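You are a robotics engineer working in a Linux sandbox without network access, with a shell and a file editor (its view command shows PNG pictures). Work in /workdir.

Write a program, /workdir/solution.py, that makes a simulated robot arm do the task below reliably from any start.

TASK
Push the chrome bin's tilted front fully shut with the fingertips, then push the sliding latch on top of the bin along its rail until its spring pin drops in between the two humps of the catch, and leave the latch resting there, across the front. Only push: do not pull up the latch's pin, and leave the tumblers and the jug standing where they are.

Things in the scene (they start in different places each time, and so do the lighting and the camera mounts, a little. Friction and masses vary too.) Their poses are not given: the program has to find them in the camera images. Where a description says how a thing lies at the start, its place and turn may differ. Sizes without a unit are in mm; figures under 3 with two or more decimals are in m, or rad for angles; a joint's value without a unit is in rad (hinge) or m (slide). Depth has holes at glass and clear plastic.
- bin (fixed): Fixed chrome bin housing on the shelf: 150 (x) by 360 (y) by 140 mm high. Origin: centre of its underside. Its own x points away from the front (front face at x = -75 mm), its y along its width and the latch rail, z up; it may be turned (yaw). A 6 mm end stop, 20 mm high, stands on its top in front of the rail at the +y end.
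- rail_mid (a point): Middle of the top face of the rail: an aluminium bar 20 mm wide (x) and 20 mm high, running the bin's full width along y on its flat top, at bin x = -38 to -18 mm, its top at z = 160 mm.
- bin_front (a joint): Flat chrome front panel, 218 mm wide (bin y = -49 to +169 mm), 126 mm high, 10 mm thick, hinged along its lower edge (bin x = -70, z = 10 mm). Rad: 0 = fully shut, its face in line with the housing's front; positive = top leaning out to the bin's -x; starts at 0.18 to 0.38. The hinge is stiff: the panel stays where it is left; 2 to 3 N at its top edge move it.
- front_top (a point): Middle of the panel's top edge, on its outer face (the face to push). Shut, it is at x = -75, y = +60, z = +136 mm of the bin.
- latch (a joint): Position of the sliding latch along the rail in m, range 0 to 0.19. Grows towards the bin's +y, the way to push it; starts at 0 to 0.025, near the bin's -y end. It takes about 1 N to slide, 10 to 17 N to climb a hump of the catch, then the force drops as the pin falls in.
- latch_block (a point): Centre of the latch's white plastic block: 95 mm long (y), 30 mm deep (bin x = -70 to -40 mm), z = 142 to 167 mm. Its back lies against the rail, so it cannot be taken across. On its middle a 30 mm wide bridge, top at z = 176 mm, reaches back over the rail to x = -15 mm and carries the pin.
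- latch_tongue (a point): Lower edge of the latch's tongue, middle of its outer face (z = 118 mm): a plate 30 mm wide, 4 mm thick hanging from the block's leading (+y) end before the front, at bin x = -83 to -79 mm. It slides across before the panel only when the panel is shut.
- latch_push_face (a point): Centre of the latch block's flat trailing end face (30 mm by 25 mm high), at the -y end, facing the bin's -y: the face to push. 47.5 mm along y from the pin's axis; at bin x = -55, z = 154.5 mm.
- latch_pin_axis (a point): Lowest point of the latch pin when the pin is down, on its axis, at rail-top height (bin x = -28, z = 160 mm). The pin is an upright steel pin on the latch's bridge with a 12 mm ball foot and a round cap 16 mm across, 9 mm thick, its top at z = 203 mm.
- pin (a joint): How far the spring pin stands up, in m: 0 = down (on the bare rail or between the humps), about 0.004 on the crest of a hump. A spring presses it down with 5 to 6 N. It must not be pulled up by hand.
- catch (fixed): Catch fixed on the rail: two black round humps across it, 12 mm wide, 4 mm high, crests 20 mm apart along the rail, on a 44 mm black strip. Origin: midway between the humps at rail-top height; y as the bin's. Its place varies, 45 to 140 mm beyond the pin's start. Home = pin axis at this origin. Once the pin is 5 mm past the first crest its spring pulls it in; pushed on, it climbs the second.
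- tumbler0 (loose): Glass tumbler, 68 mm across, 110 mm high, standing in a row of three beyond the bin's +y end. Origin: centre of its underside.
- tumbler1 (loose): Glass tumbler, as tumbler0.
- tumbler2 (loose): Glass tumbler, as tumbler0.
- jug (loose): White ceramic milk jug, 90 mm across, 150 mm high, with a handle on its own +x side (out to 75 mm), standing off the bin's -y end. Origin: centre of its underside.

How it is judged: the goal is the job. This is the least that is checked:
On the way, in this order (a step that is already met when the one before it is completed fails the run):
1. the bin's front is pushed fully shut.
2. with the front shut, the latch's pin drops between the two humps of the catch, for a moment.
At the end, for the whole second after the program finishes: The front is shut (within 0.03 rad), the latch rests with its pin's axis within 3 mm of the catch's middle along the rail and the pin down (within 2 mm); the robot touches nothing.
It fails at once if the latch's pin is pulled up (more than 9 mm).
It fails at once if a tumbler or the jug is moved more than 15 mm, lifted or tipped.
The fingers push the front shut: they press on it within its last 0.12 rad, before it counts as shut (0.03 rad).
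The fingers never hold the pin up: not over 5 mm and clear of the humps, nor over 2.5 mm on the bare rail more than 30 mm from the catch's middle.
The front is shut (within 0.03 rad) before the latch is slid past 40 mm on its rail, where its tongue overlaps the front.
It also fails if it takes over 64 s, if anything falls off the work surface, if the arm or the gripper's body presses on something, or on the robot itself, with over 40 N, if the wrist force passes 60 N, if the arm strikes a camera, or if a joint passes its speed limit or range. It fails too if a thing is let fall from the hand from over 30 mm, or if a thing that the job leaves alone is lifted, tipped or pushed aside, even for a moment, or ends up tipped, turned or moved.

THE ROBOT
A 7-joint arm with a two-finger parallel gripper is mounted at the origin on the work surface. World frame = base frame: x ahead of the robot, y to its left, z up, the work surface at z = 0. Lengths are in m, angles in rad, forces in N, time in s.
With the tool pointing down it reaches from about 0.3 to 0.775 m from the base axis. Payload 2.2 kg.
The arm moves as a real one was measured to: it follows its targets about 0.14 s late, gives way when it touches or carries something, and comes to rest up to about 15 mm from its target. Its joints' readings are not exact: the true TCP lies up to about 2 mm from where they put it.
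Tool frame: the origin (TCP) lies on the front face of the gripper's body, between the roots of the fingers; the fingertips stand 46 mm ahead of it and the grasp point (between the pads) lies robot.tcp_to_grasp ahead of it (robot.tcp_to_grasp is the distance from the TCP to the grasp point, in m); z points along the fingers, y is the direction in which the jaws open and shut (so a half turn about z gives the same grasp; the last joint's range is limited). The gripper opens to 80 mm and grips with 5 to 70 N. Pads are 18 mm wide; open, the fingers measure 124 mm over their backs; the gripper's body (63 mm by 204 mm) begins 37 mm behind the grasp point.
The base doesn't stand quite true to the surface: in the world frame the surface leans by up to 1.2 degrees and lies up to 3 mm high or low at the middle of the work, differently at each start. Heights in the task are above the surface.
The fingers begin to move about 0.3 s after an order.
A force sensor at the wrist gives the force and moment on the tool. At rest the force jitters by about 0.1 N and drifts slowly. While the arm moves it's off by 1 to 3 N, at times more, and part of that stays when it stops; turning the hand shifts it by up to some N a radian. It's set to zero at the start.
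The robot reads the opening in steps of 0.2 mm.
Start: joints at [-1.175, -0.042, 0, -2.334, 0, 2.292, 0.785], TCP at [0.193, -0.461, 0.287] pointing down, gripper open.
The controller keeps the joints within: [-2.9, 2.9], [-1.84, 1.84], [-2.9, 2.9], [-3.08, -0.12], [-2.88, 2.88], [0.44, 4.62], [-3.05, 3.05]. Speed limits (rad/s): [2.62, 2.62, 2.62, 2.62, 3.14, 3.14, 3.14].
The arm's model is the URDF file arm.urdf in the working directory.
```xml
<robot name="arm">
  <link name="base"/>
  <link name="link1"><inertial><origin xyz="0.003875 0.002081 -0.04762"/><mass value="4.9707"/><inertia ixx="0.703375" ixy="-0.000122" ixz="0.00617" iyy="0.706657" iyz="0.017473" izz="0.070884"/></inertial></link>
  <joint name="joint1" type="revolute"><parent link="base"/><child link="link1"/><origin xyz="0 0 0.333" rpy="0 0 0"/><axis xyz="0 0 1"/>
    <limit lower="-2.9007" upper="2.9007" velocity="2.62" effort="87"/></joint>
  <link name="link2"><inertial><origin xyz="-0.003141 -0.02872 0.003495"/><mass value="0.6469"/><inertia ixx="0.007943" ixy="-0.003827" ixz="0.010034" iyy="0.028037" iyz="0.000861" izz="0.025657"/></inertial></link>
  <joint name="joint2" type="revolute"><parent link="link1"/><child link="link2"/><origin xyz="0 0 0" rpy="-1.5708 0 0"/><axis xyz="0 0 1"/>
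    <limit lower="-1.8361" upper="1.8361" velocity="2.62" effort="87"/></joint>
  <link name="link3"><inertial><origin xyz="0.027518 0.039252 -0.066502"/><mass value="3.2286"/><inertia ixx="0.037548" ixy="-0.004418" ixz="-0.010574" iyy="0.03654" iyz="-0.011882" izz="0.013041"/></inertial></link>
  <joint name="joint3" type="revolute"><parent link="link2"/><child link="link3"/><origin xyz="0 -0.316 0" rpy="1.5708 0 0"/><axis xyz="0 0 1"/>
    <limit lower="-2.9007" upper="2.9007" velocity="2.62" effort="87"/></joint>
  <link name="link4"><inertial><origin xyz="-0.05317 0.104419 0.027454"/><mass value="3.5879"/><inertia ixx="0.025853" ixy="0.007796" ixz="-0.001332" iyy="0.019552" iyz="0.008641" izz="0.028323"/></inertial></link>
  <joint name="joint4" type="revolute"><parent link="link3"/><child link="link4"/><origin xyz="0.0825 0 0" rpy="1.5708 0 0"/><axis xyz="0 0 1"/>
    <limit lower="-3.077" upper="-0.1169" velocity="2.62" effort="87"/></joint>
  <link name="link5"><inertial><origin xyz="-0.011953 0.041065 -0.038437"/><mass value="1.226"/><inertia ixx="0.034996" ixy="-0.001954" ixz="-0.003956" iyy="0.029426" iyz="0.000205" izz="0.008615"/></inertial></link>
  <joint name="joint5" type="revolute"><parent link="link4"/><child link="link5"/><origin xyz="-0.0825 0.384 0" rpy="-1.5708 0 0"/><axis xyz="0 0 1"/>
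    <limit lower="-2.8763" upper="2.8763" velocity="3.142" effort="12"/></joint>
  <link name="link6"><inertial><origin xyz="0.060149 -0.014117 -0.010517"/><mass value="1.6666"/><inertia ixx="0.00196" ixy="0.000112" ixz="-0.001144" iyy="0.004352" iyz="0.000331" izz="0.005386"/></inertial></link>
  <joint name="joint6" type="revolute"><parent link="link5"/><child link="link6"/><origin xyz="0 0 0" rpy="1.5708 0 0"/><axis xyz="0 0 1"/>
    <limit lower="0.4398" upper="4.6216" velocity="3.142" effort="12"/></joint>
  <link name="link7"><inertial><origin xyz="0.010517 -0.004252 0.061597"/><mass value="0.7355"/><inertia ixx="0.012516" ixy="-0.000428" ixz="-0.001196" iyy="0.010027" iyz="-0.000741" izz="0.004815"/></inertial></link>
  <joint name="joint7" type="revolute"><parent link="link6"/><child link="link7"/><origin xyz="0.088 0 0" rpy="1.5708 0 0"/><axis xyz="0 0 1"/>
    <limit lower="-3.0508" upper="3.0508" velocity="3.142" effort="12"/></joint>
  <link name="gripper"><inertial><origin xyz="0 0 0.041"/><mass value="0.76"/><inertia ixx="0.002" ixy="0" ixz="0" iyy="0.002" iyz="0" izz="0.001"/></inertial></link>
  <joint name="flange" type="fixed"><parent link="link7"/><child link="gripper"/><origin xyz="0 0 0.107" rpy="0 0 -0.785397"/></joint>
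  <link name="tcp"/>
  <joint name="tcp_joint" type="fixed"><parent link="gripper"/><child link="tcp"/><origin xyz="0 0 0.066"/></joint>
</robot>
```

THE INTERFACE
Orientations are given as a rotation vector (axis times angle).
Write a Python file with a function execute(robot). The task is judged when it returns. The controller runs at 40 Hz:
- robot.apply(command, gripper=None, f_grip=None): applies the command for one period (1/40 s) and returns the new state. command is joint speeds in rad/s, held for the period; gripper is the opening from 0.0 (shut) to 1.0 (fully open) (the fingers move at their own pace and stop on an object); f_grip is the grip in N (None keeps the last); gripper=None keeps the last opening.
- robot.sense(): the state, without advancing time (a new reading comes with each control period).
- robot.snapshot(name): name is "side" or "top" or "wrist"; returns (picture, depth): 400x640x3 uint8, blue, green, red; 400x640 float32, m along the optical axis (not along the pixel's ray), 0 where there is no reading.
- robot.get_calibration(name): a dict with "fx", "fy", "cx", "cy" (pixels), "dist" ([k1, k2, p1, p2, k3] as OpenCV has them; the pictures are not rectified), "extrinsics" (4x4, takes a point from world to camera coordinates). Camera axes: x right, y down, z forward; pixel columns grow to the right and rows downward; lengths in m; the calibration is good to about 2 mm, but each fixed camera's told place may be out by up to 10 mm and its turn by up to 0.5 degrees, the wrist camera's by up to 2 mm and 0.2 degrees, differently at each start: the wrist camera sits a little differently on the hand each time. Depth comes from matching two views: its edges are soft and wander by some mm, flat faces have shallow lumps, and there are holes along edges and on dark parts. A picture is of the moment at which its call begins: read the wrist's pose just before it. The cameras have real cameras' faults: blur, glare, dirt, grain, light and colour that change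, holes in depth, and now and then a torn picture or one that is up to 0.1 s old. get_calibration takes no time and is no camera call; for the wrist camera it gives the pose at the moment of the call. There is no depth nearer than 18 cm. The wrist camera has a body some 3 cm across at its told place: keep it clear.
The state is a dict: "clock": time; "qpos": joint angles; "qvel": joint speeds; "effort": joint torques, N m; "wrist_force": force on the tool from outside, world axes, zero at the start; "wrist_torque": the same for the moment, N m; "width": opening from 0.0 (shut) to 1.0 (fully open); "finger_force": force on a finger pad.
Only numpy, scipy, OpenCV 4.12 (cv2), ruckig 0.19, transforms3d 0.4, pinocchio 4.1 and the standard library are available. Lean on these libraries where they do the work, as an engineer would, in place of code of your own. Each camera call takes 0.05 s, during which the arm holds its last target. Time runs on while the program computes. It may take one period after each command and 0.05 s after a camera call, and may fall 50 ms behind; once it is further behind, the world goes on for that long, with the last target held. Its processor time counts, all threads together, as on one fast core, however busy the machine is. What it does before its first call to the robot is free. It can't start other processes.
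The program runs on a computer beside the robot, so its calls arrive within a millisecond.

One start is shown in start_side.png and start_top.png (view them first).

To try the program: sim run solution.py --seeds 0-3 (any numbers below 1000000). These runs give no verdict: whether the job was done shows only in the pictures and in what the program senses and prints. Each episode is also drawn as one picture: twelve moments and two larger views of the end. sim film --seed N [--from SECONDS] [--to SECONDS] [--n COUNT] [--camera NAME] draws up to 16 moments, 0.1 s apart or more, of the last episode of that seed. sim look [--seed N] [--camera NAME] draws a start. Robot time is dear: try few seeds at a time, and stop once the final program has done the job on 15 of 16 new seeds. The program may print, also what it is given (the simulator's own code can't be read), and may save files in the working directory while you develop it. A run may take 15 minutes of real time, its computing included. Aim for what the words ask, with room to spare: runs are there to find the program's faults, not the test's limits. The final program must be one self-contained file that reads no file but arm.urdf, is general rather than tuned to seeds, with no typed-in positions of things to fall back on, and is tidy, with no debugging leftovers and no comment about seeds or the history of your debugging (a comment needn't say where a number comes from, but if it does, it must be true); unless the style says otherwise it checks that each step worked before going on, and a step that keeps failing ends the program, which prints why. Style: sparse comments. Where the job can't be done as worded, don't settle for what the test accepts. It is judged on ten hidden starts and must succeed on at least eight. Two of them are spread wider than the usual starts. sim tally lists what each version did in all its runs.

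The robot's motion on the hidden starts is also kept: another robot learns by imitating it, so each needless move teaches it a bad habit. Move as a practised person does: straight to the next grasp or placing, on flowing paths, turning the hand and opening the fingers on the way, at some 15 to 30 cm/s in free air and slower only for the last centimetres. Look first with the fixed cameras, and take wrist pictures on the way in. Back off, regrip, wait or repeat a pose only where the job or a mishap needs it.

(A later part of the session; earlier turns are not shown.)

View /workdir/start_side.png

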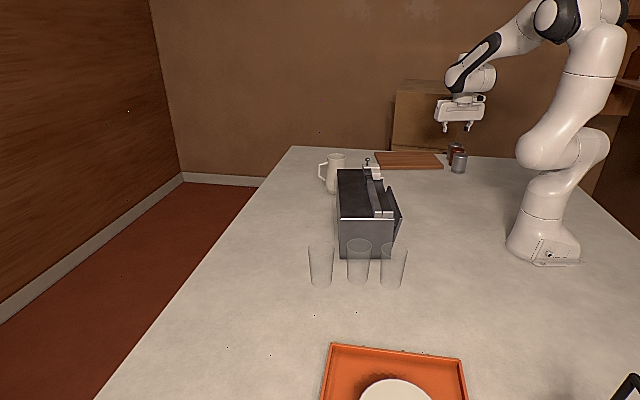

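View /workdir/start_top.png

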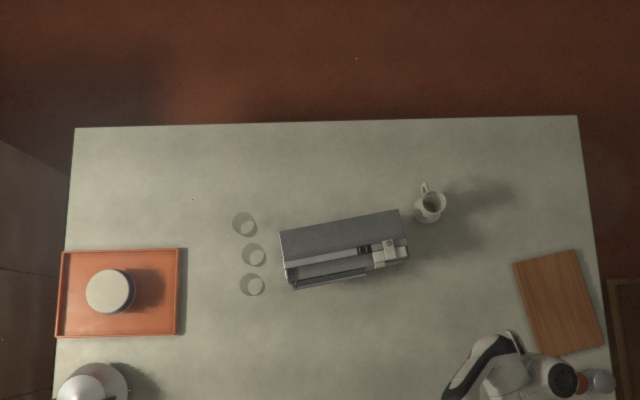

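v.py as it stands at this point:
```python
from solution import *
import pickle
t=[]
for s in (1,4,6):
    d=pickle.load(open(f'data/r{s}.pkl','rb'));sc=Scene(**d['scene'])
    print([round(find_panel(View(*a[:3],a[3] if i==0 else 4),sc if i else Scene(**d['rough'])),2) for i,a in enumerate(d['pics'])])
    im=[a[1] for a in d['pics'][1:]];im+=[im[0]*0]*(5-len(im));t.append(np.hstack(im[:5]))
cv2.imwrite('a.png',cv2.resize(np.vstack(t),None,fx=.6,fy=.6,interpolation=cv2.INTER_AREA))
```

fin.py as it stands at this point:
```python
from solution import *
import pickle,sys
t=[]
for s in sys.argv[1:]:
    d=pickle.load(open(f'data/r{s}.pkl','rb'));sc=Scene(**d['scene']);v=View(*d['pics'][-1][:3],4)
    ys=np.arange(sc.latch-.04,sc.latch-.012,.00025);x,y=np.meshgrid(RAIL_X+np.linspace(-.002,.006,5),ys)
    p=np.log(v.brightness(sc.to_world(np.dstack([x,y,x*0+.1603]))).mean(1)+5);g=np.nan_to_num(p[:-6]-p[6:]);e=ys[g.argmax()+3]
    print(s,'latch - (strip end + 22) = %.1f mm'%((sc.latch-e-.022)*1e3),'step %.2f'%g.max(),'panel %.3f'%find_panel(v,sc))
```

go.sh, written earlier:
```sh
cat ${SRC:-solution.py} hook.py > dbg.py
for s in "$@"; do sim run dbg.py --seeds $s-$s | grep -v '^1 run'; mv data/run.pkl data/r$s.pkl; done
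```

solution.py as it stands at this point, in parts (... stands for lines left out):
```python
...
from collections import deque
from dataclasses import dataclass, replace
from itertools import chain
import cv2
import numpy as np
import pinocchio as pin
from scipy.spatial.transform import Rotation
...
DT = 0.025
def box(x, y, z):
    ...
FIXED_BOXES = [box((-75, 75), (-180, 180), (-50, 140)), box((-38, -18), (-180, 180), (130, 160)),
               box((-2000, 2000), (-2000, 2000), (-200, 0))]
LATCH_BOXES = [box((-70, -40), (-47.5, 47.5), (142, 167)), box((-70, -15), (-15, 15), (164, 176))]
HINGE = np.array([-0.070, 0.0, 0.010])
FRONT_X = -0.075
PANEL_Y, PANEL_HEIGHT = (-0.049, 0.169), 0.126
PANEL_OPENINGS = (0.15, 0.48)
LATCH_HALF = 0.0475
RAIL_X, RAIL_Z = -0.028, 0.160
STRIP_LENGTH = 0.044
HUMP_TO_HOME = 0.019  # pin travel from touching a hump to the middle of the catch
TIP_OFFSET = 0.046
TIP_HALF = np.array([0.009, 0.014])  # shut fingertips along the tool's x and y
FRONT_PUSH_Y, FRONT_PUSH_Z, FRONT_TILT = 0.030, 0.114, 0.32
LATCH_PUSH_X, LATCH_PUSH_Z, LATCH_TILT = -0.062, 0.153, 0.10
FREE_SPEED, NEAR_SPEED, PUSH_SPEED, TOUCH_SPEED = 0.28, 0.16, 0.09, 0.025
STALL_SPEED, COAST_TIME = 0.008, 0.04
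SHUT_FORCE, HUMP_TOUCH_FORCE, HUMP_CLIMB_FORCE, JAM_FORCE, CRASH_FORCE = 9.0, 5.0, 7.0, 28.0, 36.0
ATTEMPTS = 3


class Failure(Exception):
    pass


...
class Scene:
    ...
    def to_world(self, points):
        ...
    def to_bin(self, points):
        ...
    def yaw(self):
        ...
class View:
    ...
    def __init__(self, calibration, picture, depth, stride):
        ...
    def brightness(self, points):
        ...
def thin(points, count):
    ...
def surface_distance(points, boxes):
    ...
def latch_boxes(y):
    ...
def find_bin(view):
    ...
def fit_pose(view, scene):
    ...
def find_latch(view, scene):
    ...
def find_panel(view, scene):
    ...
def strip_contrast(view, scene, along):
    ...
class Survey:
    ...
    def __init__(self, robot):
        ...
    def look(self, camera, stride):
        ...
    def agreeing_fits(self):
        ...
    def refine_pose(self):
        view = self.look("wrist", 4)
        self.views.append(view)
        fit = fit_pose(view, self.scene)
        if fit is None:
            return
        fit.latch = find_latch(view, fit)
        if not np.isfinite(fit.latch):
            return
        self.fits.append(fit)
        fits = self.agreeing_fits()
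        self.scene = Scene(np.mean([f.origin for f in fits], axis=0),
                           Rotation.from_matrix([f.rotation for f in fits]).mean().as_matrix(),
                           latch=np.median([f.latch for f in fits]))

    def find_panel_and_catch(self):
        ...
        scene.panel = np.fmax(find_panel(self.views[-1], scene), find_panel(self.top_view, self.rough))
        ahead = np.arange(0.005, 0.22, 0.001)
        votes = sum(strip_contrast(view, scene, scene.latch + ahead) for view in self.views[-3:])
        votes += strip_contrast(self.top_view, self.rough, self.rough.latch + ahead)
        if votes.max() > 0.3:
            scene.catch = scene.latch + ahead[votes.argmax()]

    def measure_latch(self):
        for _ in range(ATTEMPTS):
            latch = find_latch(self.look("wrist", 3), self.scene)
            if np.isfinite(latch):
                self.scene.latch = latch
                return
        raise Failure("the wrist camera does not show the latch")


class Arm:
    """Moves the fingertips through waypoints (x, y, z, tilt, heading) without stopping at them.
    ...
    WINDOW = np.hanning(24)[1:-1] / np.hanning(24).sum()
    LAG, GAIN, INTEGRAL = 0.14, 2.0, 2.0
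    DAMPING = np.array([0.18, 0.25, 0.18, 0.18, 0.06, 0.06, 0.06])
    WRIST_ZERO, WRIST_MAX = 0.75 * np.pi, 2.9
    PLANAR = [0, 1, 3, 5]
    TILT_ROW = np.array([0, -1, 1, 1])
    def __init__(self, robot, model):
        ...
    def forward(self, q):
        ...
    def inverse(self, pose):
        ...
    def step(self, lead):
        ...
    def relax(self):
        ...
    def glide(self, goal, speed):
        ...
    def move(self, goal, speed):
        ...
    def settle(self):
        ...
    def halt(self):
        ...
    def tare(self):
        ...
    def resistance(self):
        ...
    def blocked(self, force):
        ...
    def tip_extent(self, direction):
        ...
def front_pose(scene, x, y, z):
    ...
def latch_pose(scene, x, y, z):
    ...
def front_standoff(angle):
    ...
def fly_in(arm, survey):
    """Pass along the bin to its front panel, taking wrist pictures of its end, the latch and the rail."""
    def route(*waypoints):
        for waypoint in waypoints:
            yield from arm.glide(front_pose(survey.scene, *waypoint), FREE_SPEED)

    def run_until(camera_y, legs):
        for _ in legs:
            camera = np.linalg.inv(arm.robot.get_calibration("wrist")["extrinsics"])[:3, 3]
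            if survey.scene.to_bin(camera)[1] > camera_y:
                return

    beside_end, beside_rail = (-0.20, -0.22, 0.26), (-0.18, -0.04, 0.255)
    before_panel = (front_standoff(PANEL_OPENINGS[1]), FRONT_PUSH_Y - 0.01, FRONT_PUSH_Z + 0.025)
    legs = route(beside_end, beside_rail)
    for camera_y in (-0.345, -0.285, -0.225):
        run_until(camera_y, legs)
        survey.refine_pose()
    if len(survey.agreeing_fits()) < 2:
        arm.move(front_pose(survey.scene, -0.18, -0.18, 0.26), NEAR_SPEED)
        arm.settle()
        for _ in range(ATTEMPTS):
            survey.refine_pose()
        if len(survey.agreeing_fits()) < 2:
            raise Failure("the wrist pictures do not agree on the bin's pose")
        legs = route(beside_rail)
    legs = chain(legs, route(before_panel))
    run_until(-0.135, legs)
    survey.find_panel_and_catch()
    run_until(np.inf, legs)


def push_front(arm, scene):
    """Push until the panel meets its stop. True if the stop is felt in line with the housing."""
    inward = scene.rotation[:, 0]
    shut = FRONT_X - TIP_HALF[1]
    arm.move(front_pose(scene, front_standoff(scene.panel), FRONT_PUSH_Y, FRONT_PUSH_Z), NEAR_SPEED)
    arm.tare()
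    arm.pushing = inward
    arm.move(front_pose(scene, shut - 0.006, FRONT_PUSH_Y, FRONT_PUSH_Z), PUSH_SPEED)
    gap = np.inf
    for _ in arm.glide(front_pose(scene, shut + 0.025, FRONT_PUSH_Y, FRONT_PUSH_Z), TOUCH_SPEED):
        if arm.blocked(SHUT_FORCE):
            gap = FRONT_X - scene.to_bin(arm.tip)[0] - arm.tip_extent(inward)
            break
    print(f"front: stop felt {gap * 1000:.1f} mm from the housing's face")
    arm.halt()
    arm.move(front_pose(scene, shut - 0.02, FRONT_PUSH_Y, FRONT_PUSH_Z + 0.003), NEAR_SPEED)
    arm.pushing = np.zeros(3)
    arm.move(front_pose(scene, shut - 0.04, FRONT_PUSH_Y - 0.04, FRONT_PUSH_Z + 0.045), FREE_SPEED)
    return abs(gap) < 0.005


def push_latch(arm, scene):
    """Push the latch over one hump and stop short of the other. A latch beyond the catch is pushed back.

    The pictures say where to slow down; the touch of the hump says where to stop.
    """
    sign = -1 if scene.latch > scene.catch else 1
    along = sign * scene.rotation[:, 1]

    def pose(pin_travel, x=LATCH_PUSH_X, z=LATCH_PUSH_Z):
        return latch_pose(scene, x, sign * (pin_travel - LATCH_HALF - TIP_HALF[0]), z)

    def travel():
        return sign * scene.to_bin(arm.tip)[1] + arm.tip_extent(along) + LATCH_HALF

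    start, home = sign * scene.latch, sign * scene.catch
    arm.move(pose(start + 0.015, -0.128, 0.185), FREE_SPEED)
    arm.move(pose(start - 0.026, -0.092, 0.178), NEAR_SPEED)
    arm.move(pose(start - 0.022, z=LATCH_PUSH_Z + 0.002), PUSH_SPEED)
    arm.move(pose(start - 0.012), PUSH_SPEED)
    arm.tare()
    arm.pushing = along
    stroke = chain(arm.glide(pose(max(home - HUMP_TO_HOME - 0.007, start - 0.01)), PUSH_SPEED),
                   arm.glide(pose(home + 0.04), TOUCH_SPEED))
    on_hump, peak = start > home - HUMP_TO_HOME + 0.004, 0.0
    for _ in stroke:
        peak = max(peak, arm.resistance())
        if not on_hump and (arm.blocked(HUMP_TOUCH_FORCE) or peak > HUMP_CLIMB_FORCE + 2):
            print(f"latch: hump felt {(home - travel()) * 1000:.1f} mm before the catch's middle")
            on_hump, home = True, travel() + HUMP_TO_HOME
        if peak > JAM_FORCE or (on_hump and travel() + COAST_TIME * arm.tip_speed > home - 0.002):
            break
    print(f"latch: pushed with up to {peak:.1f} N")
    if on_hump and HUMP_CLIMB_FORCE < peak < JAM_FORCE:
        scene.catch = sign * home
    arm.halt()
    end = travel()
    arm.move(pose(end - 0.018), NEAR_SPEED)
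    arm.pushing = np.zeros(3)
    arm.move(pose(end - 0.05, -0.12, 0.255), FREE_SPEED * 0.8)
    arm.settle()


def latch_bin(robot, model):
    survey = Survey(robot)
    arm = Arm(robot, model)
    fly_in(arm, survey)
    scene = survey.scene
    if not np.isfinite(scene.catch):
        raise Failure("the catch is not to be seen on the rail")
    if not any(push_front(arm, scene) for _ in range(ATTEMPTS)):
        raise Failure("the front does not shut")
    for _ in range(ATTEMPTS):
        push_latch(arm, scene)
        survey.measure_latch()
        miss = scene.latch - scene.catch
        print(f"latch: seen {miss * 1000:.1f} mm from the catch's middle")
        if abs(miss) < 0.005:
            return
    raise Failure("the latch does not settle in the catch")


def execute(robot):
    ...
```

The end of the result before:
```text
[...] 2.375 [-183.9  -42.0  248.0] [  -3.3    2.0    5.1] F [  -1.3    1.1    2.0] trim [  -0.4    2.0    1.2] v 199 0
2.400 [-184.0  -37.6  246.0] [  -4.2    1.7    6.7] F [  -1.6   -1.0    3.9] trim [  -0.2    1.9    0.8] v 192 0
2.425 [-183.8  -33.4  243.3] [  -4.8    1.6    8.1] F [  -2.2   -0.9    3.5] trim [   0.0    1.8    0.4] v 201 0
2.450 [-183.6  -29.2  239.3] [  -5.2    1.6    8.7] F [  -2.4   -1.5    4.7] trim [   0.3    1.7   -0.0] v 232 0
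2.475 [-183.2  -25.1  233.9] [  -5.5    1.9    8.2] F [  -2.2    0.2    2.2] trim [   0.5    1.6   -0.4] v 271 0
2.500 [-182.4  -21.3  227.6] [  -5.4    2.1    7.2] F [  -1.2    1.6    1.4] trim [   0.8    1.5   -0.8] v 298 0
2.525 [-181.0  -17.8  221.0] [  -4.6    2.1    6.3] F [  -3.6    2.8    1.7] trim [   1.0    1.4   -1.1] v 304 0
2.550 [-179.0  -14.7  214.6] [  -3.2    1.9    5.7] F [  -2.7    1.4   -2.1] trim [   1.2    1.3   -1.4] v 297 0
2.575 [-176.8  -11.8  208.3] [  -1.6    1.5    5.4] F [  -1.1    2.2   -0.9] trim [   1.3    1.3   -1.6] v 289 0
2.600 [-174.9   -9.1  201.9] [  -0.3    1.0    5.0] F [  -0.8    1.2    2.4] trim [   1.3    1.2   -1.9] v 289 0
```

```bash
cd /workdir; cat > v.py <<'E'
from solution import *
import pickle,sys
np.set_printoptions(precision=1,suppress=True,linewidth=220)
for s in sys.argv[1:]:
    d=pickle.load(open(f'data/r{s}.pkl','rb'));sc=Scene(**d['scene']);L=d['log']
    F=np.array([-(l['s']['wrist_force']-l['bias'])@sc.rotation[:,1]*(abs(l['push']@sc.rotation[:,1])>.5) for l in L]);i=F.argmax()
    print(s,'F',F[i-2:i+16]);print('  y',np.array([sc.to_bin(l['tip'])[1]+.0565-sc.catch for l in L[i-2:i+16]])*1e3)
    C=np.diff([l['target'] for l in L],axis=0)*40;k=np.where(abs(C).max(1)>1.6)[0];print('  ',[(round(L[j+1]['t'],2),int(abs(C[j]).argmax())+1,round(float(abs(C[j]).max()),1)) for j in k])
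E
python3 v.py 1 3 5 7
```

```text
1 F [17.7 18.3 18.6 13.9 10.1  6.8  2.   0.1 -0.7 -1.3 -1.8 -1.1 -0.1  0.3 -0.1 -0.  -0.  -0. ]
  y [-17.3 -17.2 -17.2 -16.7 -15.4 -13.4 -10.8  -8.   -5.4  -3.2  -1.8  -1.2  -1.4  -1.8  -2.1  -2.3  -2.6  -3.1]
   [(2.02, 1, 1.6), (2.37, 2, 2.4), (2.4, 2, 2.4), (2.42, 2, 2.4)]
3 F [17.4 17.8 18.1 14.   8.3  8.1  5.   1.8  0.4 -1.  -1.1 -1.9 -0.6 -0.1  0.1 -0.  -0.  -0. ]
  y [-17.3 -17.3 -17.2 -16.7 -15.2 -13.  -10.3  -7.5  -4.8  -2.6  -1.2  -0.9  -1.1  -1.5  -1.8  -2.   -2.3  -2.8]
   [(1.32, 7, 1.7), (1.9, 1, 1.7), (1.92, 1, 1.7), (2.22, 2, 2.4), (2.25, 2, 2.4), (2.27, 2, 1.8)]
5 F [17.  17.8 18.7 14.5 14.5  7.9  5.9  3.3  1.  -0.2 -2.7 -2.6 -1.2 -0.9 -0.1 -0.  -0.  -0. ]
  y [-17.2 -17.1 -17.1 -17.  -16.3 -14.8 -12.4  -9.4  -6.3  -3.4  -1.2  -0.1   0.   -0.4  -1.   -1.6  -2.1  -2.8]
   [(1.37, 7, 1.8), (2.27, 2, 1.6)]
7 F [15.9 16.4 17.3 10.2  7.5  5.2  3.1  1.3 -0.4 -2.  -3.3 -1.8 -0.4  0.1  0.2  0.  -0.  -0. ]
  y [-17.3 -17.2 -17.1 -16.8 -15.5 -13.6 -11.1  -8.5  -5.9  -3.8  -2.4  -1.8  -1.9  -2.3  -2.6  -2.8  -3.1  -3.6]
   [(1.7, 7, 1.7), (2.52, 2, 2.0), (2.55, 2, 1.7)]
```

```bash
cd /workdir; python3 - <<'E'
s=open('solution.py').read()
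def rep(a,b):
    global s
    assert s.count(a)==1,a
    s=s.replace(a,b)
rep('(-0.18, -0.04, 0.255)','(-0.182, -0.07, 0.243)')
rep('''        scene.catch = sign * home
''','''        felt = sign * home
        scene.catch = (felt + scene.catch) / 2 if abs(felt - scene.catch) < 0.008 else felt
''')
rep('abs(gap) < 0.005','abs(gap) < 0.007')
rep('''    def measure_latch(self):
        for _ in range(ATTEMPTS):
            latch = find_latch(self.look("wrist", 3), self.scene)
            if np.isfinite(latch):
                self.scene.latch = latch
''','''    def inspect(self):
        for _ in range(ATTEMPTS):
            view = self.look("wrist", 3)
            latch = find_latch(view, self.scene)
            if np.isfinite(latch):
                self.scene.latch, self.scene.panel = latch, find_panel(view, self.scene)
''')
rep('''        survey.measure_latch()
''','''        survey.inspect()
''')
rep('''        print(f"latch: seen {miss * 1000:.1f} mm from the catch's middle")
        if abs(miss) < 0.005:
            return
    raise Failure("the latch does not settle in the catch")
''','''        print(f"seen: latch {miss * 1000:.1f} mm from the catch's middle, front at {scene.panel:.3f} rad")
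        if abs(miss) < 0.005:
            break
    else:
        raise Failure("the latch does not settle in the catch")
    if scene.panel > 0.04:
        raise Failure("the latch is in its catch, but the front does not look shut")
''')
open('solution.py','w').write(s)
E
cat solution.py
# recovery test: forced disagreement of the fits, then a deliberate overshoot of the catch
python3 - <<'E'
s=open('/workdir/solution.py').read()
s=s.replace("        self.fits.append(fit)\n","        if len(self.views)<=2: fit.origin=fit.origin+[0,0.008*len(self.views),0]\n        self.fits.append(fit)\n")
s=s.replace("on_hump, home = True, travel() + HUMP_TO_HOME","on_hump, home = True, travel() + HUMP_TO_HOME + EXTRA[0]")
s=s.replace("felt = sign * home","felt = sign * (home-EXTRA[0]); EXTRA[0]=0").replace("ATTEMPTS = 3","ATTEMPTS = 3; EXTRA=[0.024]")
open('/workdir/faulty.py','w').write(s)
E
SRC=faulty.py sh go.sh 8; python3 fin.py 8
```

```text
"""Push the bin's tilted front shut, then push the latch along its rail into the catch."""
from collections import deque
from dataclasses import dataclass, replace
from itertools import chain

import cv2
import numpy as np
import pinocchio as pin
from scipy.spatial.transform import Rotation

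cv2.setNumThreads(1)
DT = 0.025


def box(x, y, z):
    bounds = np.array([x, y, z]) / 1000
    return bounds.mean(axis=1), (bounds[:, 1] - bounds[:, 0]) / 2


# Shapes in the bin's frame, in mm; the latch's y counts from its pin, the panel from its hinge.
FIXED_BOXES = [box((-75, 75), (-180, 180), (-50, 140)), box((-38, -18), (-180, 180), (130, 160)),
               box((-2000, 2000), (-2000, 2000), (-200, 0))]
LATCH_BOXES = [box((-70, -40), (-47.5, 47.5), (142, 167)), box((-70, -15), (-15, 15), (164, 176))]
HINGE = np.array([-0.070, 0.0, 0.010])
FRONT_X = -0.075
PANEL_Y, PANEL_HEIGHT = (-0.049, 0.169), 0.126
PANEL_OPENINGS = (0.15, 0.48)
LATCH_HALF = 0.0475
RAIL_X, RAIL_Z = -0.028, 0.160
STRIP_LENGTH = 0.044
HUMP_TO_HOME = 0.019  # pin travel from touching a hump to the middle of the catch

TIP_OFFSET = 0.046
TIP_HALF = np.array([0.009, 0.014])  # shut fingertips along the tool's x and y
FRONT_PUSH_Y, FRONT_PUSH_Z, FRONT_TILT = 0.030, 0.114, 0.32
LATCH_PUSH_X, LATCH_PUSH_Z, LATCH_TILT = -0.062, 0.153, 0.10
FREE_SPEED, NEAR_SPEED, PUSH_SPEED, TOUCH_SPEED = 0.28, 0.16, 0.09, 0.025
STALL_SPEED, COAST_TIME = 0.008, 0.04
SHUT_FORCE, HUMP_TOUCH_FORCE, HUMP_CLIMB_FORCE, JAM_FORCE, CRASH_FORCE = 9.0, 5.0, 7.0, 28.0, 36.0
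ATTEMPTS = 3


class Failure(Exception):
    pass


@dataclass
class Scene:
    """The bin's pose in the world, the panel's angle, and the bin y of the pin and of the catch."""
    origin: np.ndarray
    rotation: np.ndarray
    panel: float = np.nan
    latch: float = np.nan
    catch: float = np.nan

    def to_world(self, points):
        return points @ self.rotation.T + self.origin

    def to_bin(self, points):
        return (points - self.origin) @ self.rotation

    @property
    def yaw(self):
        return np.arctan2(self.rotation[1, 0], self.rotation[0, 0])


class View:
    """One picture with its depth as world points."""

    def __init__(self, calibration, picture, depth, stride):
        self.grey = cv2.cvtColor(picture, cv2.COLOR_BGR2GRAY).astype(np.float32)
        self.extrinsics = np.asarray(calibration["extrinsics"])
        self.dist = np.asarray(calibration["dist"])
        self.matrix = np.array([[calibration["fx"], 0, calibration["cx"]],
                                [0, calibration["fy"], calibration["cy"]], [0, 0, 1]])
        rows, cols = np.mgrid[:depth.shape[0]:stride, :depth.shape[1]:stride]
        pixels = np.dstack([cols, rows]).astype(np.float32).reshape(-1, 1, 2)
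        rays = cv2.undistortPoints(pixels, self.matrix, self.dist).reshape(*rows.shape, 2)
        depth = depth[::stride, ::stride, None]
        local = np.dstack([rays * depth, depth])
        self.grid = (local - self.extrinsics[:3, 3]) @ self.extrinsics[:3, :3]
        self.valid = depth[..., 0] > 0
        self.points = self.grid[self.valid]

    def brightness(self, points):
        """Grey level at a grid of world points, NaN outside the picture."""
        local = points.reshape(-1, 3) @ self.extrinsics[:3, :3].T + self.extrinsics[:3, 3]
        pixels = cv2.projectPoints(local, np.zeros(3), np.zeros(3), self.matrix, self.dist)[0]
        pixels = pixels.reshape(*points.shape[:2], 2).astype(np.float32)
        return cv2.remap(self.grey, pixels, None, cv2.INTER_LINEAR, borderValue=np.nan)


def thin(points, count):
    return points[np.linspace(0, len(points) - 1, min(count, len(points))).astype(int)]


def surface_distance(points, boxes):
    """Signed distance from each point to the union of the boxes, and the outward normal there."""
    centres, halves = (np.array(part) for part in zip(*boxes))
    offset = points[:, None] - centres
    excess = np.abs(offset) - halves
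    outside = np.maximum(excess, 0)
    distance = np.sqrt(np.einsum("ijk,ijk->ij", outside, outside))
    distance += np.minimum(np.maximum(np.maximum(excess[..., 0], excess[..., 1]), excess[..., 2]), 0)
    nearest = np.arange(len(points)), distance.argmin(axis=1)
    normal = outside[nearest] + 1e-9 * np.eye(3)[excess[nearest].argmax(axis=1)]
    normal *= np.sign(offset[nearest]) / np.linalg.norm(normal, axis=1, keepdims=True)
    return distance[nearest], normal


def latch_boxes(y):
    return [(centre + [0, y, 0], half) for centre, half in LATCH_BOXES]


def find_bin(view):
    """Rough pose from above: the raised rectangle of the bin's size, its front towards the robot."""
    x, y, z = np.moveaxis(view.grid, 2, 0)
    area = view.valid & (x > 0.25) & (np.hypot(x, y) < 1.0)
    table = thin(view.grid[area & (np.abs(z) < 0.04)], 3000)
    if len(table) < 500:
        return None
    design = np.c_[table[:, :2], np.ones(len(table))]
    near = np.ones(len(table), bool)
    for tolerance in (0.015, 0.008, 0.006):
        plane = np.linalg.lstsq(design[near], table[near, 2], rcond=None)[0]
        near = np.abs(design @ plane - table[:, 2]) < tolerance
    height = z - plane[0] * x - plane[1] * y - plane[2]
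    raised = (area & (height > 0.125) & (height < 0.21)).astype(np.uint8)
    solid = cv2.morphologyEx(cv2.medianBlur(raised, 3), cv2.MORPH_OPEN, np.ones((5, 5)))
    count, labels = cv2.connectedComponents(solid)
    found = []
    for label in range(1, count):
        outline = view.grid[(labels == label) & (raised > 0), :2].astype(np.float32)
        if len(outline) < 200:
            continue
        centre, (depth, width), angle = cv2.minAreaRect(outline)
        if depth > width:
            depth, width, angle = width, depth, angle + 90
        found.append((abs(depth - 0.150) + abs(width - 0.360), centre, np.radians((angle + 90) % 180 - 90)))
    if not found or min(found)[0] > 0.07:
        return None
    _, centre, yaw = min(found)
    lean = Rotation.from_rotvec([plane[1], -plane[0], 0])
    return Scene(np.r_[centre, plane @ np.r_[centre, 1]], (lean * Rotation.from_euler("z", yaw)).as_matrix())


def fit_pose(view, scene):
    """Robust point-to-plane fit of the housing, rail, latch and table. None if it does not match."""
    boxes = FIXED_BOXES + latch_boxes(scene.latch)
    for margin, count, scales in ((0.05, 400, (0.04, 0.03, 0.02, 0.015, 0.01, 0.01)),
                                  (0.02, 900, (0.01, 0.007, 0.005, 0.003, 0.002, 0.002))):
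        x, y, z = scene.to_bin(view.points).T
        in_opening = (x < -0.07 + margin) & (y > PANEL_Y[0] - margin) & (z < 0.16)
        on_bin = (np.abs(x) < 0.075 + margin) & (np.abs(y) < 0.18 + margin) & (z > 0.025) & (z < 0.19) & ~in_opening
        on_table = (np.abs(x + 0.1) < 0.25) & (np.abs(y) < 0.35) & (np.abs(z) < 0.02)
        if on_bin.sum() < 300:
            return None
        points = np.vstack([thin(view.points[on_bin], count), thin(view.points[on_table], count // 4)])
        for scale in scales:
            local = scene.to_bin(points)
            distance, normal = surface_distance(local, boxes)
            jacobian = np.c_[normal, np.cross(local, normal)]
            weighted = jacobian.T / (1 + (distance / scale) ** 2) ** 2
            step = np.linalg.solve(weighted @ jacobian + np.diag([1, 1, 1, 0.01, 0.01, 0.01]), weighted @ distance)
            scene = replace(scene, origin=scene.to_world(step[:3]), rotation=scene.rotation @ pin.exp3(step[3:]))
    return scene if np.mean(np.abs(distance) < 0.004) > 0.75 else None


def find_latch(view, scene):
    """Bin y of the pin: where the block and bridge best explain the heights in front of the rail."""
    x, y, z = scene.to_bin(view.points).T
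    lane = (x > -0.066) & (x < -0.044) & (np.abs(y) < 0.185) & (z > 0.13) & (z < 0.185)
    if np.sum(z[lane] > 0.158) < 20:
        return np.nan
    y, z = thin(np.c_[y[lane], z[lane]], 600).T
    places = np.arange(-0.145, 0.09, 0.001)
    offset = np.abs(y - places[:, None])
    distance = np.broadcast_to(z - 0.140, offset.shape)
    for half, top in ((LATCH_HALF, 0.167), (0.015, 0.176)):
        distance = np.minimum(distance, np.maximum(offset - half, z - top))
    return places[np.argmin(np.log1p((distance / 0.003) ** 2).sum(axis=1))]


def find_panel(view, scene):
    """The panel's angle, from the points furthest out about its hinge."""
    x, y, z = (scene.to_bin(view.points) - HINGE).T
    radius = np.hypot(x, z)
    on_panel = (y > PANEL_Y[0] + 0.01) & (y < PANEL_Y[1] - 0.01) & (radius > 0.06) & (radius < 0.135)
    angle = np.arctan2(-x, z)[on_panel] - 0.005 / radius[on_panel]
    angle = angle[(angle > -0.08) & (angle < 0.7)]
    return np.percentile(angle, 90) if len(angle) > 15 else np.nan


def strip_contrast(view, scene, along):
    """For each bin y in a 1 mm series: how much darker a strip centred there is than the rail beside it."""
    x, y = np.meshgrid(RAIL_X + np.linspace(-0.005, 0.005, 5), along)
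    grey = view.brightness(scene.to_world(np.dstack([x, y, np.full_like(x, RAIL_Z)])))
    half, edge = round(STRIP_LENGTH * 500), 6
    profile = np.pad(np.log(grey.mean(axis=1) + 5), half + edge, constant_values=np.nan)
    windows = np.lib.stride_tricks.sliding_window_view(profile, 2 * (half + edge) + 1)
    before, after = windows[:, :edge].mean(axis=1), windows[:, -edge:].mean(axis=1)
    strip = windows[:, edge:-edge]
    body = np.minimum(before, after) - strip.mean(axis=1)
    ends = (before + after - strip[:, :edge].mean(axis=1) - strip[:, -edge:].mean(axis=1)) / 2
    return np.clip(np.nan_to_num(body + ends) / 2, 0, None)


class Survey:
    """The scene as seen from above, refined with each wrist picture."""

    def __init__(self, robot):
        self.robot = robot
        self.fits, self.views = [], []
        for _ in range(ATTEMPTS):
            self.top_view = self.look("top", 2)
            self.rough = find_bin(self.top_view)
            if self.rough is not None:
                self.rough.latch = find_latch(self.top_view, self.rough)
                if np.isfinite(self.rough.latch):
                    self.scene = self.rough
                    return
        raise Failure("the top camera does not show the bin and its latch")

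    def look(self, camera, stride):
        calibration = self.robot.get_calibration(camera)
        return View(calibration, *self.robot.snapshot(camera), stride)

    def agreeing_fits(self):
        """The largest group of fits that agree; a late picture taken on the move stands alone."""
        groups = [[b for b in self.fits if np.linalg.norm(a.origin - b.origin) < 0.003] for a in self.fits]
        return max(groups, key=len, default=[])

    def refine_pose(self):
        view = self.look("wrist", 4)
        self.views.append(view)
        fit = fit_pose(view, self.scene)
        if fit is None:
            return
        fit.latch = find_latch(view, fit)
        if not np.isfinite(fit.latch):
            return
        self.fits.append(fit)
        fits = self.agreeing_fits()
        self.scene = Scene(np.mean([f.origin for f in fits], axis=0),
                           Rotation.from_matrix([f.rotation for f in fits]).mean().as_matrix(),
                           latch=np.median([f.latch for f in fits]))

    def find_panel_and_catch(self):
        self.views.append(self.look("wrist", 4))
        scene = self.scene
        scene.panel = np.fmax(find_panel(self.views[-1], scene), find_panel(self.top_view, self.rough))
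        ahead = np.arange(0.005, 0.22, 0.001)
        votes = sum(strip_contrast(view, scene, scene.latch + ahead) for view in self.views[-3:])
        votes += strip_contrast(self.top_view, self.rough, self.rough.latch + ahead)
        if votes.max() > 0.3:
            scene.catch = scene.latch + ahead[votes.argmax()]

    def inspect(self):
        for _ in range(ATTEMPTS):
            view = self.look("wrist", 3)
            latch = find_latch(view, self.scene)
            if np.isfinite(latch):
                self.scene.latch, self.scene.panel = latch, find_panel(view, self.scene)
                return
        raise Failure("the wrist camera does not show the latch")


class Arm:
    """Moves the fingertips through waypoints (x, y, z, tilt, heading) without stopping at them.

    Joints 3 and 5 stay at zero: tilt swings the fingers outwards in the arm's upright plane, and
    heading is the direction of the gripper body's long side. A lead point runs straight between
    waypoints; its windowed mean is the smooth reference that the soft arm is servoed to.
    """
    WINDOW = np.hanning(24)[1:-1] / np.hanning(24).sum()
    LAG, GAIN, INTEGRAL = 0.14, 2.0, 2.0
    DAMPING = np.array([0.18, 0.25, 0.18, 0.18, 0.06, 0.06, 0.06])
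    WRIST_ZERO, WRIST_MAX = 0.75 * np.pi, 2.9
    PLANAR = [0, 1, 3, 5]
    TILT_ROW = np.array([0, -1, 1, 1])

    def __init__(self, robot, model):
        self.robot, self.model, self.data = robot, model, model.createData()
        self.frame = model.getFrameId("tcp")
        self.state = robot.sense()
        self.time = self.state["clock"]
        q = self.state["qpos"]
        self.target, self.q_ref = q.copy(), q.copy()
        self.backlog, self.interrupted, self.tip_speed = np.zeros(7), False, 0.0
        self.tip, self.rotation = self.forward(q)
        self.reference = np.r_[self.tip, self.TILT_ROW @ q[self.PLANAR], self.WRIST_ZERO + q[0] - q[6]]
        self.trail = deque(maxlen=len(self.WINDOW))
        self.halt()
        self.trim = np.zeros(3)
        self.pushing = np.zeros(3)
        self.forces = deque([self.state["wrist_force"]], maxlen=8)
        self.tare()

    def forward(self, q):
        pin.framesForwardKinematics(self.model, self.data, q)
        pose = self.data.oMf[self.frame]
        return pose.translation + TIP_OFFSET * pose.rotation[:, 2], pose.rotation.copy()

    def inverse(self, pose):
        q = self.q_ref.copy()
        q[[2, 4]] = 0
        for _ in range(3):
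            tip, rotation = self.forward(q)
            jacobian = pin.computeFrameJacobian(self.model, self.data, q, self.frame, pin.LOCAL_WORLD_ALIGNED)
            linear = jacobian[:3] - pin.skew(TIP_OFFSET * rotation[:, 2]) @ jacobian[3:]
            error = np.r_[pose[:3] - tip, pose[3] - self.TILT_ROW @ q[self.PLANAR]]
            q[self.PLANAR] += np.linalg.solve(np.vstack([linear[:, self.PLANAR], self.TILT_ROW]), error)
        q[6] = min(self.WRIST_ZERO + q[0] - pose[4], self.WRIST_MAX)
        outside = (q < self.model.lowerPositionLimit + 0.03) | (q > self.model.upperPositionLimit - 0.03)
        if outside.any() or np.abs(error).max() > 0.001:
            raise Failure("the bin is out of the arm's reach")
        return q

    def step(self, lead):
        reach = np.hypot(*lead[:2])
        # More tilt stretches the reach; less tilt keeps the elbow from folding shut near the base.
        tilt = np.clip(lead[3], 3 * (reach - 0.74), (reach - 0.32) / 0.22)
        self.trail.append(np.r_[lead[:3], tilt, lead[4]])
        self.reference = self.WINDOW @ np.array(self.trail)
        q_now, self.q_ref = self.q_ref, self.inverse(self.reference + np.r_[self.trim, 0, 0])
        speed = (self.q_ref - q_now) / DT
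        self.time += DT
        state = self.robot.sense()
        if state["clock"] > self.time - DT / 2:  # this period went by in a camera call
            self.interrupted = True
            return
        target = (self.q_ref + self.LAG * speed + self.GAIN * (q_now - state["qpos"])
                  + self.DAMPING * (speed - state["qvel"]))
        target = np.clip(target, self.model.lowerPositionLimit + 0.02, self.model.upperPositionLimit - 0.02)
        if self.interrupted:  # make up the lost way gradually
            self.backlog, self.interrupted = target - self.target - speed * DT, False
        self.backlog *= 0.8
        limit = 0.9 * self.model.velocityLimit
        command = np.clip((target - self.backlog - self.target) / DT, -limit, limit)
        self.target += command * DT
        self.state = self.robot.apply(command, gripper=0.0, f_grip=30.0)
        self.forces.append(self.state["wrist_force"])
        tip, self.rotation = self.forward(self.state["qpos"])
        self.tip, self.tip_speed = tip, self.pushing @ (tip - self.tip) / DT
        error = self.reference[:3] - self.tip
        error -= self.pushing * (self.pushing @ error)
        self.trim = np.clip(self.trim + self.INTEGRAL * DT * error, -0.008, 0.008)
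        if np.linalg.norm(self.forces[-1] - self.bias) > CRASH_FORCE:
            self.relax()
            raise Failure("the hand ran into something")

    def relax(self):
        """Take the target back to where the arm is, so that it stops pressing."""
        command = (self.state["qpos"] - self.target) / (4 * DT)
        for _ in range(4):
            self.robot.apply(command)

    def glide(self, goal, speed):
        """Yield after each period until the lead point is at the goal; the hand is then still under way."""
        start = self.trail[-1]
        change = goal - start
        periods = int(np.ceil(max(np.linalg.norm(change[:3]) / speed, np.abs(change[3:]).max() / 1.2) / DT))
        for share in np.linspace(0, 1, periods + 1)[1:]:
            self.step(start + share * change)
            yield

    def move(self, goal, speed):
        for _ in self.glide(goal, speed):
            pass

    def settle(self):
        for _ in self.WINDOW:
            self.step(self.trail[-1])

    def halt(self):
        self.trail.extend([self.reference] * len(self.WINDOW))

    def tare(self):
        self.bias = np.median(self.forces, axis=0)

    def resistance(self):
        return -self.pushing @ (self.forces[-1] - self.bias)

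    def blocked(self, force):
        return self.resistance() > force and self.tip_speed < STALL_SPEED

    def tip_extent(self, direction):
        return np.abs(direction @ self.rotation[:, :2]) @ TIP_HALF


def front_pose(scene, x, y, z):
    """Hand tilted so that its body clears the rail, and turned roughly square to the front."""
    contact = scene.to_world(np.array([FRONT_X, FRONT_PUSH_Y, 0]))
    bearing = np.arctan2(contact[1], contact[0])
    heading = np.clip(scene.yaw, bearing - 0.25, bearing + 0.25)
    return np.r_[scene.to_world(np.array([x, y, z])), FRONT_TILT, heading]


def latch_pose(scene, x, y, z):
    """Hand nearly upright, with the thin side of its body towards the pin."""
    return np.r_[scene.to_world(np.array([x, y, z])), LATCH_TILT, scene.yaw]


def front_standoff(angle):
    """Bin x at which the fingertips are clear of the open panel. A partly hidden panel reads as nearly shut."""
    if not PANEL_OPENINGS[0] < angle < PANEL_OPENINGS[1]:
        angle = PANEL_OPENINGS[1]
    return FRONT_X - PANEL_HEIGHT * np.sin(angle) - TIP_HALF[1] - 0.022


def fly_in(arm, survey):
    """Pass along the bin to its front panel, taking wrist pictures of its end, the latch and the rail."""
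    def route(*waypoints):
        for waypoint in waypoints:
            yield from arm.glide(front_pose(survey.scene, *waypoint), FREE_SPEED)

    def run_until(camera_y, legs):
        for _ in legs:
            camera = np.linalg.inv(arm.robot.get_calibration("wrist")["extrinsics"])[:3, 3]
            if survey.scene.to_bin(camera)[1] > camera_y:
                return

    beside_end, beside_rail = (-0.20, -0.22, 0.26), (-0.182, -0.07, 0.243)
    before_panel = (front_standoff(PANEL_OPENINGS[1]), FRONT_PUSH_Y - 0.01, FRONT_PUSH_Z + 0.025)
    legs = route(beside_end, beside_rail)
    for camera_y in (-0.345, -0.285, -0.225):
        run_until(camera_y, legs)
        survey.refine_pose()
    if len(survey.agreeing_fits()) < 2:
        arm.move(front_pose(survey.scene, -0.18, -0.18, 0.26), NEAR_SPEED)
        arm.settle()
        for _ in range(ATTEMPTS):
            survey.refine_pose()
        if len(survey.agreeing_fits()) < 2:
            raise Failure("the wrist pictures do not agree on the bin's pose")
        legs = route(beside_rail)
    legs = chain(legs, route(before_panel))
    run_until(-0.135, legs)
    survey.find_panel_and_catch()
    run_until(np.inf, legs)


def push_front(arm, scene):
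    """Push until the panel meets its stop. True if the stop is felt in line with the housing."""
    inward = scene.rotation[:, 0]
    shut = FRONT_X - TIP_HALF[1]
    arm.move(front_pose(scene, front_standoff(scene.panel), FRONT_PUSH_Y, FRONT_PUSH_Z), NEAR_SPEED)
    arm.tare()
    arm.pushing = inward
    arm.move(front_pose(scene, shut - 0.006, FRONT_PUSH_Y, FRONT_PUSH_Z), PUSH_SPEED)
    gap = np.inf
    for _ in arm.glide(front_pose(scene, shut + 0.025, FRONT_PUSH_Y, FRONT_PUSH_Z), TOUCH_SPEED):
        if arm.blocked(SHUT_FORCE):
            gap = FRONT_X - scene.to_bin(arm.tip)[0] - arm.tip_extent(inward)
            break
    print(f"front: stop felt {gap * 1000:.1f} mm from the housing's face")
    arm.halt()
    arm.move(front_pose(scene, shut - 0.02, FRONT_PUSH_Y, FRONT_PUSH_Z + 0.003), NEAR_SPEED)
    arm.pushing = np.zeros(3)
    arm.move(front_pose(scene, shut - 0.04, FRONT_PUSH_Y - 0.04, FRONT_PUSH_Z + 0.045), FREE_SPEED)
    return abs(gap) < 0.007


def push_latch(arm, scene):
    """Push the latch over one hump and stop short of the other. A latch beyond the catch is pushed back.

    The pictures say where to slow down; the touch of the hump says where to stop.
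    """
    sign = -1 if scene.latch > scene.catch else 1
    along = sign * scene.rotation[:, 1]

    def pose(pin_travel, x=LATCH_PUSH_X, z=LATCH_PUSH_Z):
        return latch_pose(scene, x, sign * (pin_travel - LATCH_HALF - TIP_HALF[0]), z)

    def travel():
        return sign * scene.to_bin(arm.tip)[1] + arm.tip_extent(along) + LATCH_HALF

    start, home = sign * scene.latch, sign * scene.catch
    arm.move(pose(start + 0.015, -0.128, 0.185), FREE_SPEED)
    arm.move(pose(start - 0.026, -0.092, 0.178), NEAR_SPEED)
    arm.move(pose(start - 0.022, z=LATCH_PUSH_Z + 0.002), PUSH_SPEED)
    arm.move(pose(start - 0.012), PUSH_SPEED)
    arm.tare()
    arm.pushing = along
    stroke = chain(arm.glide(pose(max(home - HUMP_TO_HOME - 0.007, start - 0.01)), PUSH_SPEED),
                   arm.glide(pose(home + 0.04), TOUCH_SPEED))
    on_hump, peak = start > home - HUMP_TO_HOME + 0.004, 0.0
    for _ in stroke:
        peak = max(peak, arm.resistance())
        if not on_hump and (arm.blocked(HUMP_TOUCH_FORCE) or peak > HUMP_CLIMB_FORCE + 2):
            print(f"latch: hump felt {(home - travel()) * 1000:.1f} mm before the catch's middle")
            on_hump, home = True, travel() + HUMP_TO_HOME
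        if peak > JAM_FORCE or (on_hump and travel() + COAST_TIME * arm.tip_speed > home - 0.002):
            break
    print(f"latch: pushed with up to {peak:.1f} N")
    if on_hump and HUMP_CLIMB_FORCE < peak < JAM_FORCE:
        felt = sign * home
        scene.catch = (felt + scene.catch) / 2 if abs(felt - scene.catch) < 0.008 else felt
    arm.halt()
    end = travel()
    arm.move(pose(end - 0.018), NEAR_SPEED)
    arm.pushing = np.zeros(3)
    arm.move(pose(end - 0.05, -0.12, 0.255), FREE_SPEED * 0.8)
    arm.settle()


def latch_bin(robot, model):
    survey = Survey(robot)
    arm = Arm(robot, model)
    fly_in(arm, survey)
    scene = survey.scene
    if not np.isfinite(scene.catch):
        raise Failure("the catch is not to be seen on the rail")
    if not any(push_front(arm, scene) for _ in range(ATTEMPTS)):
        raise Failure("the front does not shut")
    for _ in range(ATTEMPTS):
        push_latch(arm, scene)
        survey.inspect()
        miss = scene.latch - scene.catch
        print(f"seen: latch {miss * 1000:.1f} mm from the catch's middle, front at {scene.panel:.3f} rad")
        if abs(miss) < 0.005:
            break
    else:
        raise Failure("the latch does not settle in the catch")
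    if scene.panel > 0.04:
        raise Failure("the latch is in its catch, but the front does not look shut")


def execute(robot):
    model = pin.buildModelFromUrdf("arm.urdf")
    try:
        latch_bin(robot, model)
    except Failure as failure:
        print(f"Stopped: {failure}")
    else:
        print("Done: the front is shut and latched")
seed 8: ran (17.12 s)
  peaks (forces smoothed over 0.04 s; joint_speed as a share of its limit): {'wrist_N': 22.18, 'joint_speed': 0.33}
  printed:
    front: stop felt 1.6 mm from the housing's face
    latch: hump felt 17.2 mm before the catch's middle
    latch: pushed with up to 23.0 N
    seen: latch 23.1 mm from the catch's middle, front at 0.004 rad
    latch: hump felt 18.6 mm before the catch's middle
    latch: pushed with up to 19.8 N
    seen: latch -0.7 mm from the catch's middle, front at 0.012 rad
    Done: the front is shut and latched
seed 8 drawn, picture: /workdir/pics/film_20_8.png
8 latch - (strip end + 22) = 17.3 mm step 0.00 panel 0.012
```

View /workdir/pics/film_20_8.png

```bash
cd /workdir; python3 - <<'E'
s=open('solution.py').read()
s=s.replace("# Shapes in the bin's frame, in mm; the latch's y counts from its pin, the panel from its hinge.","# Housing, rail and table; latch block and bridge, with y from the pin. Bin frame, bounds in mm.")
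s=s.replace('''
HINGE = np''','''

HINGE = np''')
s=s.replace('''class Failure(Exception):
    pass''','''class Failure(Exception):
    """A step that did not work and ends the program."""''')
open('solution.py','w').write(s)
E
sim run solution.py --seeds 100-105
```

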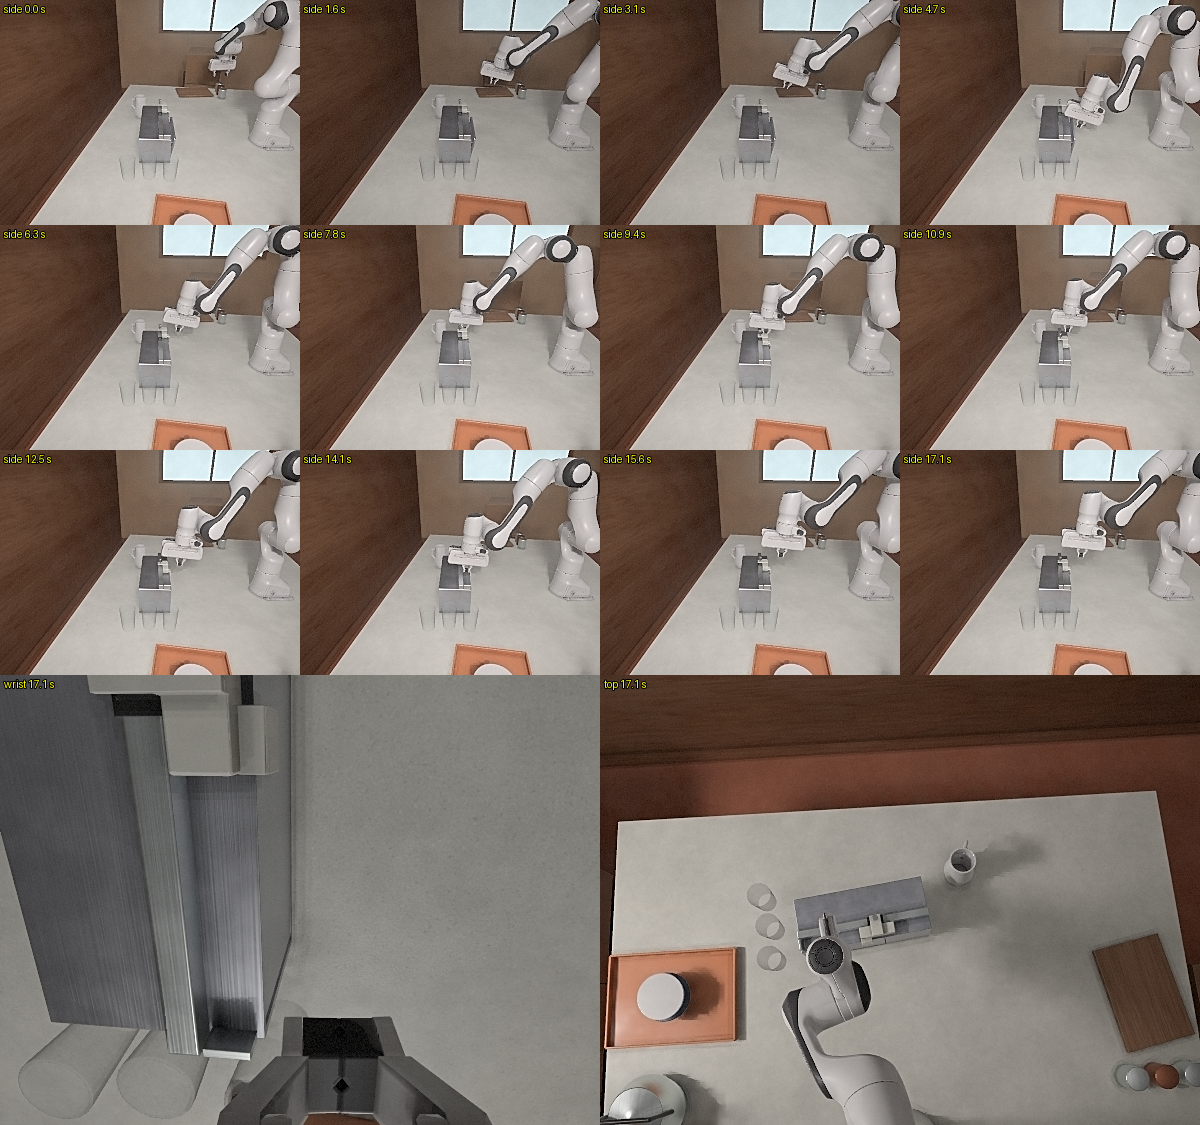

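```text
seed 100: ran (10.1 s)
  peaks (forces smoothed over 0.04 s; joint_speed as a share of its limit): {'wrist_N': 16.96, 'joint_speed': 0.4}
  printed:
    front: stop felt 1.7 mm from the housing's face
    latch: hump felt 16.9 mm before the catch's middle
    latch: pushed with up to 17.4 N
    seen: latch -0.0 mm from the catch's middle, front at 0.007 rad
    Done: the front is shut and latched
seed 101: ran (10.82 s)
  peaks (forces smoothed over 0.04 s; joint_speed as a share of its limit): {'wrist_N': 17.2, 'joint_speed': 0.32}
  printed:
    front: stop felt 0.1 mm from the housing's face
    latch: hump felt 18.1 mm before the catch's middle
    latch: pushed with up to 18.6 N
    seen: latch -0.5 mm from the catch's middle, front at -0.001 rad
    Done: the front is shut and latched
seed 102: ran (10.35 s)
  peaks (forces smoothed over 0.04 s; joint_speed as a share of its limit): {'wrist_N': 16.98, 'joint_speed': 0.4}
  printed:
    front: stop felt 1.8 mm from the housing's face
    latch: hump felt 17.0 mm before the catch's middle
    latch: pushed with up to 19.0 N
    seen: latch -2.0 mm from the catch's middle, front at 0.013 rad
    Done: the front is shut and latched
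seed 103: ran (9.8 s)
  peaks (forces smoothed over 0.04 s; joint_speed as a share of its limit): {'wrist_N': 19.47, 'joint_speed': 0.33}
  printed:
    front: stop felt -0.1 mm from the housing's face
    latch: hump felt 17.3 mm before the catch's middle
    latch: pushed with up to 18.3 N
    seen: latch 0.1 mm from the catch's middle, front at 0.019 rad
    Done: the front is shut and latched
seed 104: ran (10.9 s)
  peaks (forces smoothed over 0.04 s; joint_speed as a share of its limit): {'wrist_N': 17.01, 'joint_speed': 0.34}
  printed:
    front: stop felt 0.7 mm from the housing's face
    latch: hump felt 17.1 mm before the catch's middle
    latch: pushed with up to 18.2 N
    seen: latch -1.0 mm from the catch's middle, front at 0.008 rad
    Done: the front is shut and latched
seed 105: ran (10.55 s)
  peaks (forces smoothed over 0.04 s; joint_speed as a share of its limit): {'wrist_N': 17.47, 'joint_speed': 0.39}
  printed:
    front: stop felt -1.3 mm from the housing's face
    latch: hump felt 16.1 mm before the catch's middle
    latch: pushed with up to 17.8 N
    seen: latch -1.5 mm from the catch's middle, front at 0.019 rad
    Done: the front is shut and latched
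seed 100 drawn, picture: /workdir/pics/film_26_100.png
seed 101 drawn, picture: /workdir/pics/film_26_101.png
seed 102 drawn, picture: /workdir/pics/film_26_102.png
seed 103 drawn, picture: /workdir/pics/film_26_103.png
seed 104 drawn, picture: /workdir/pics/film_26_104.png
seed 105 drawn, picture: /workdir/pics/film_26_105.png
6 run
```

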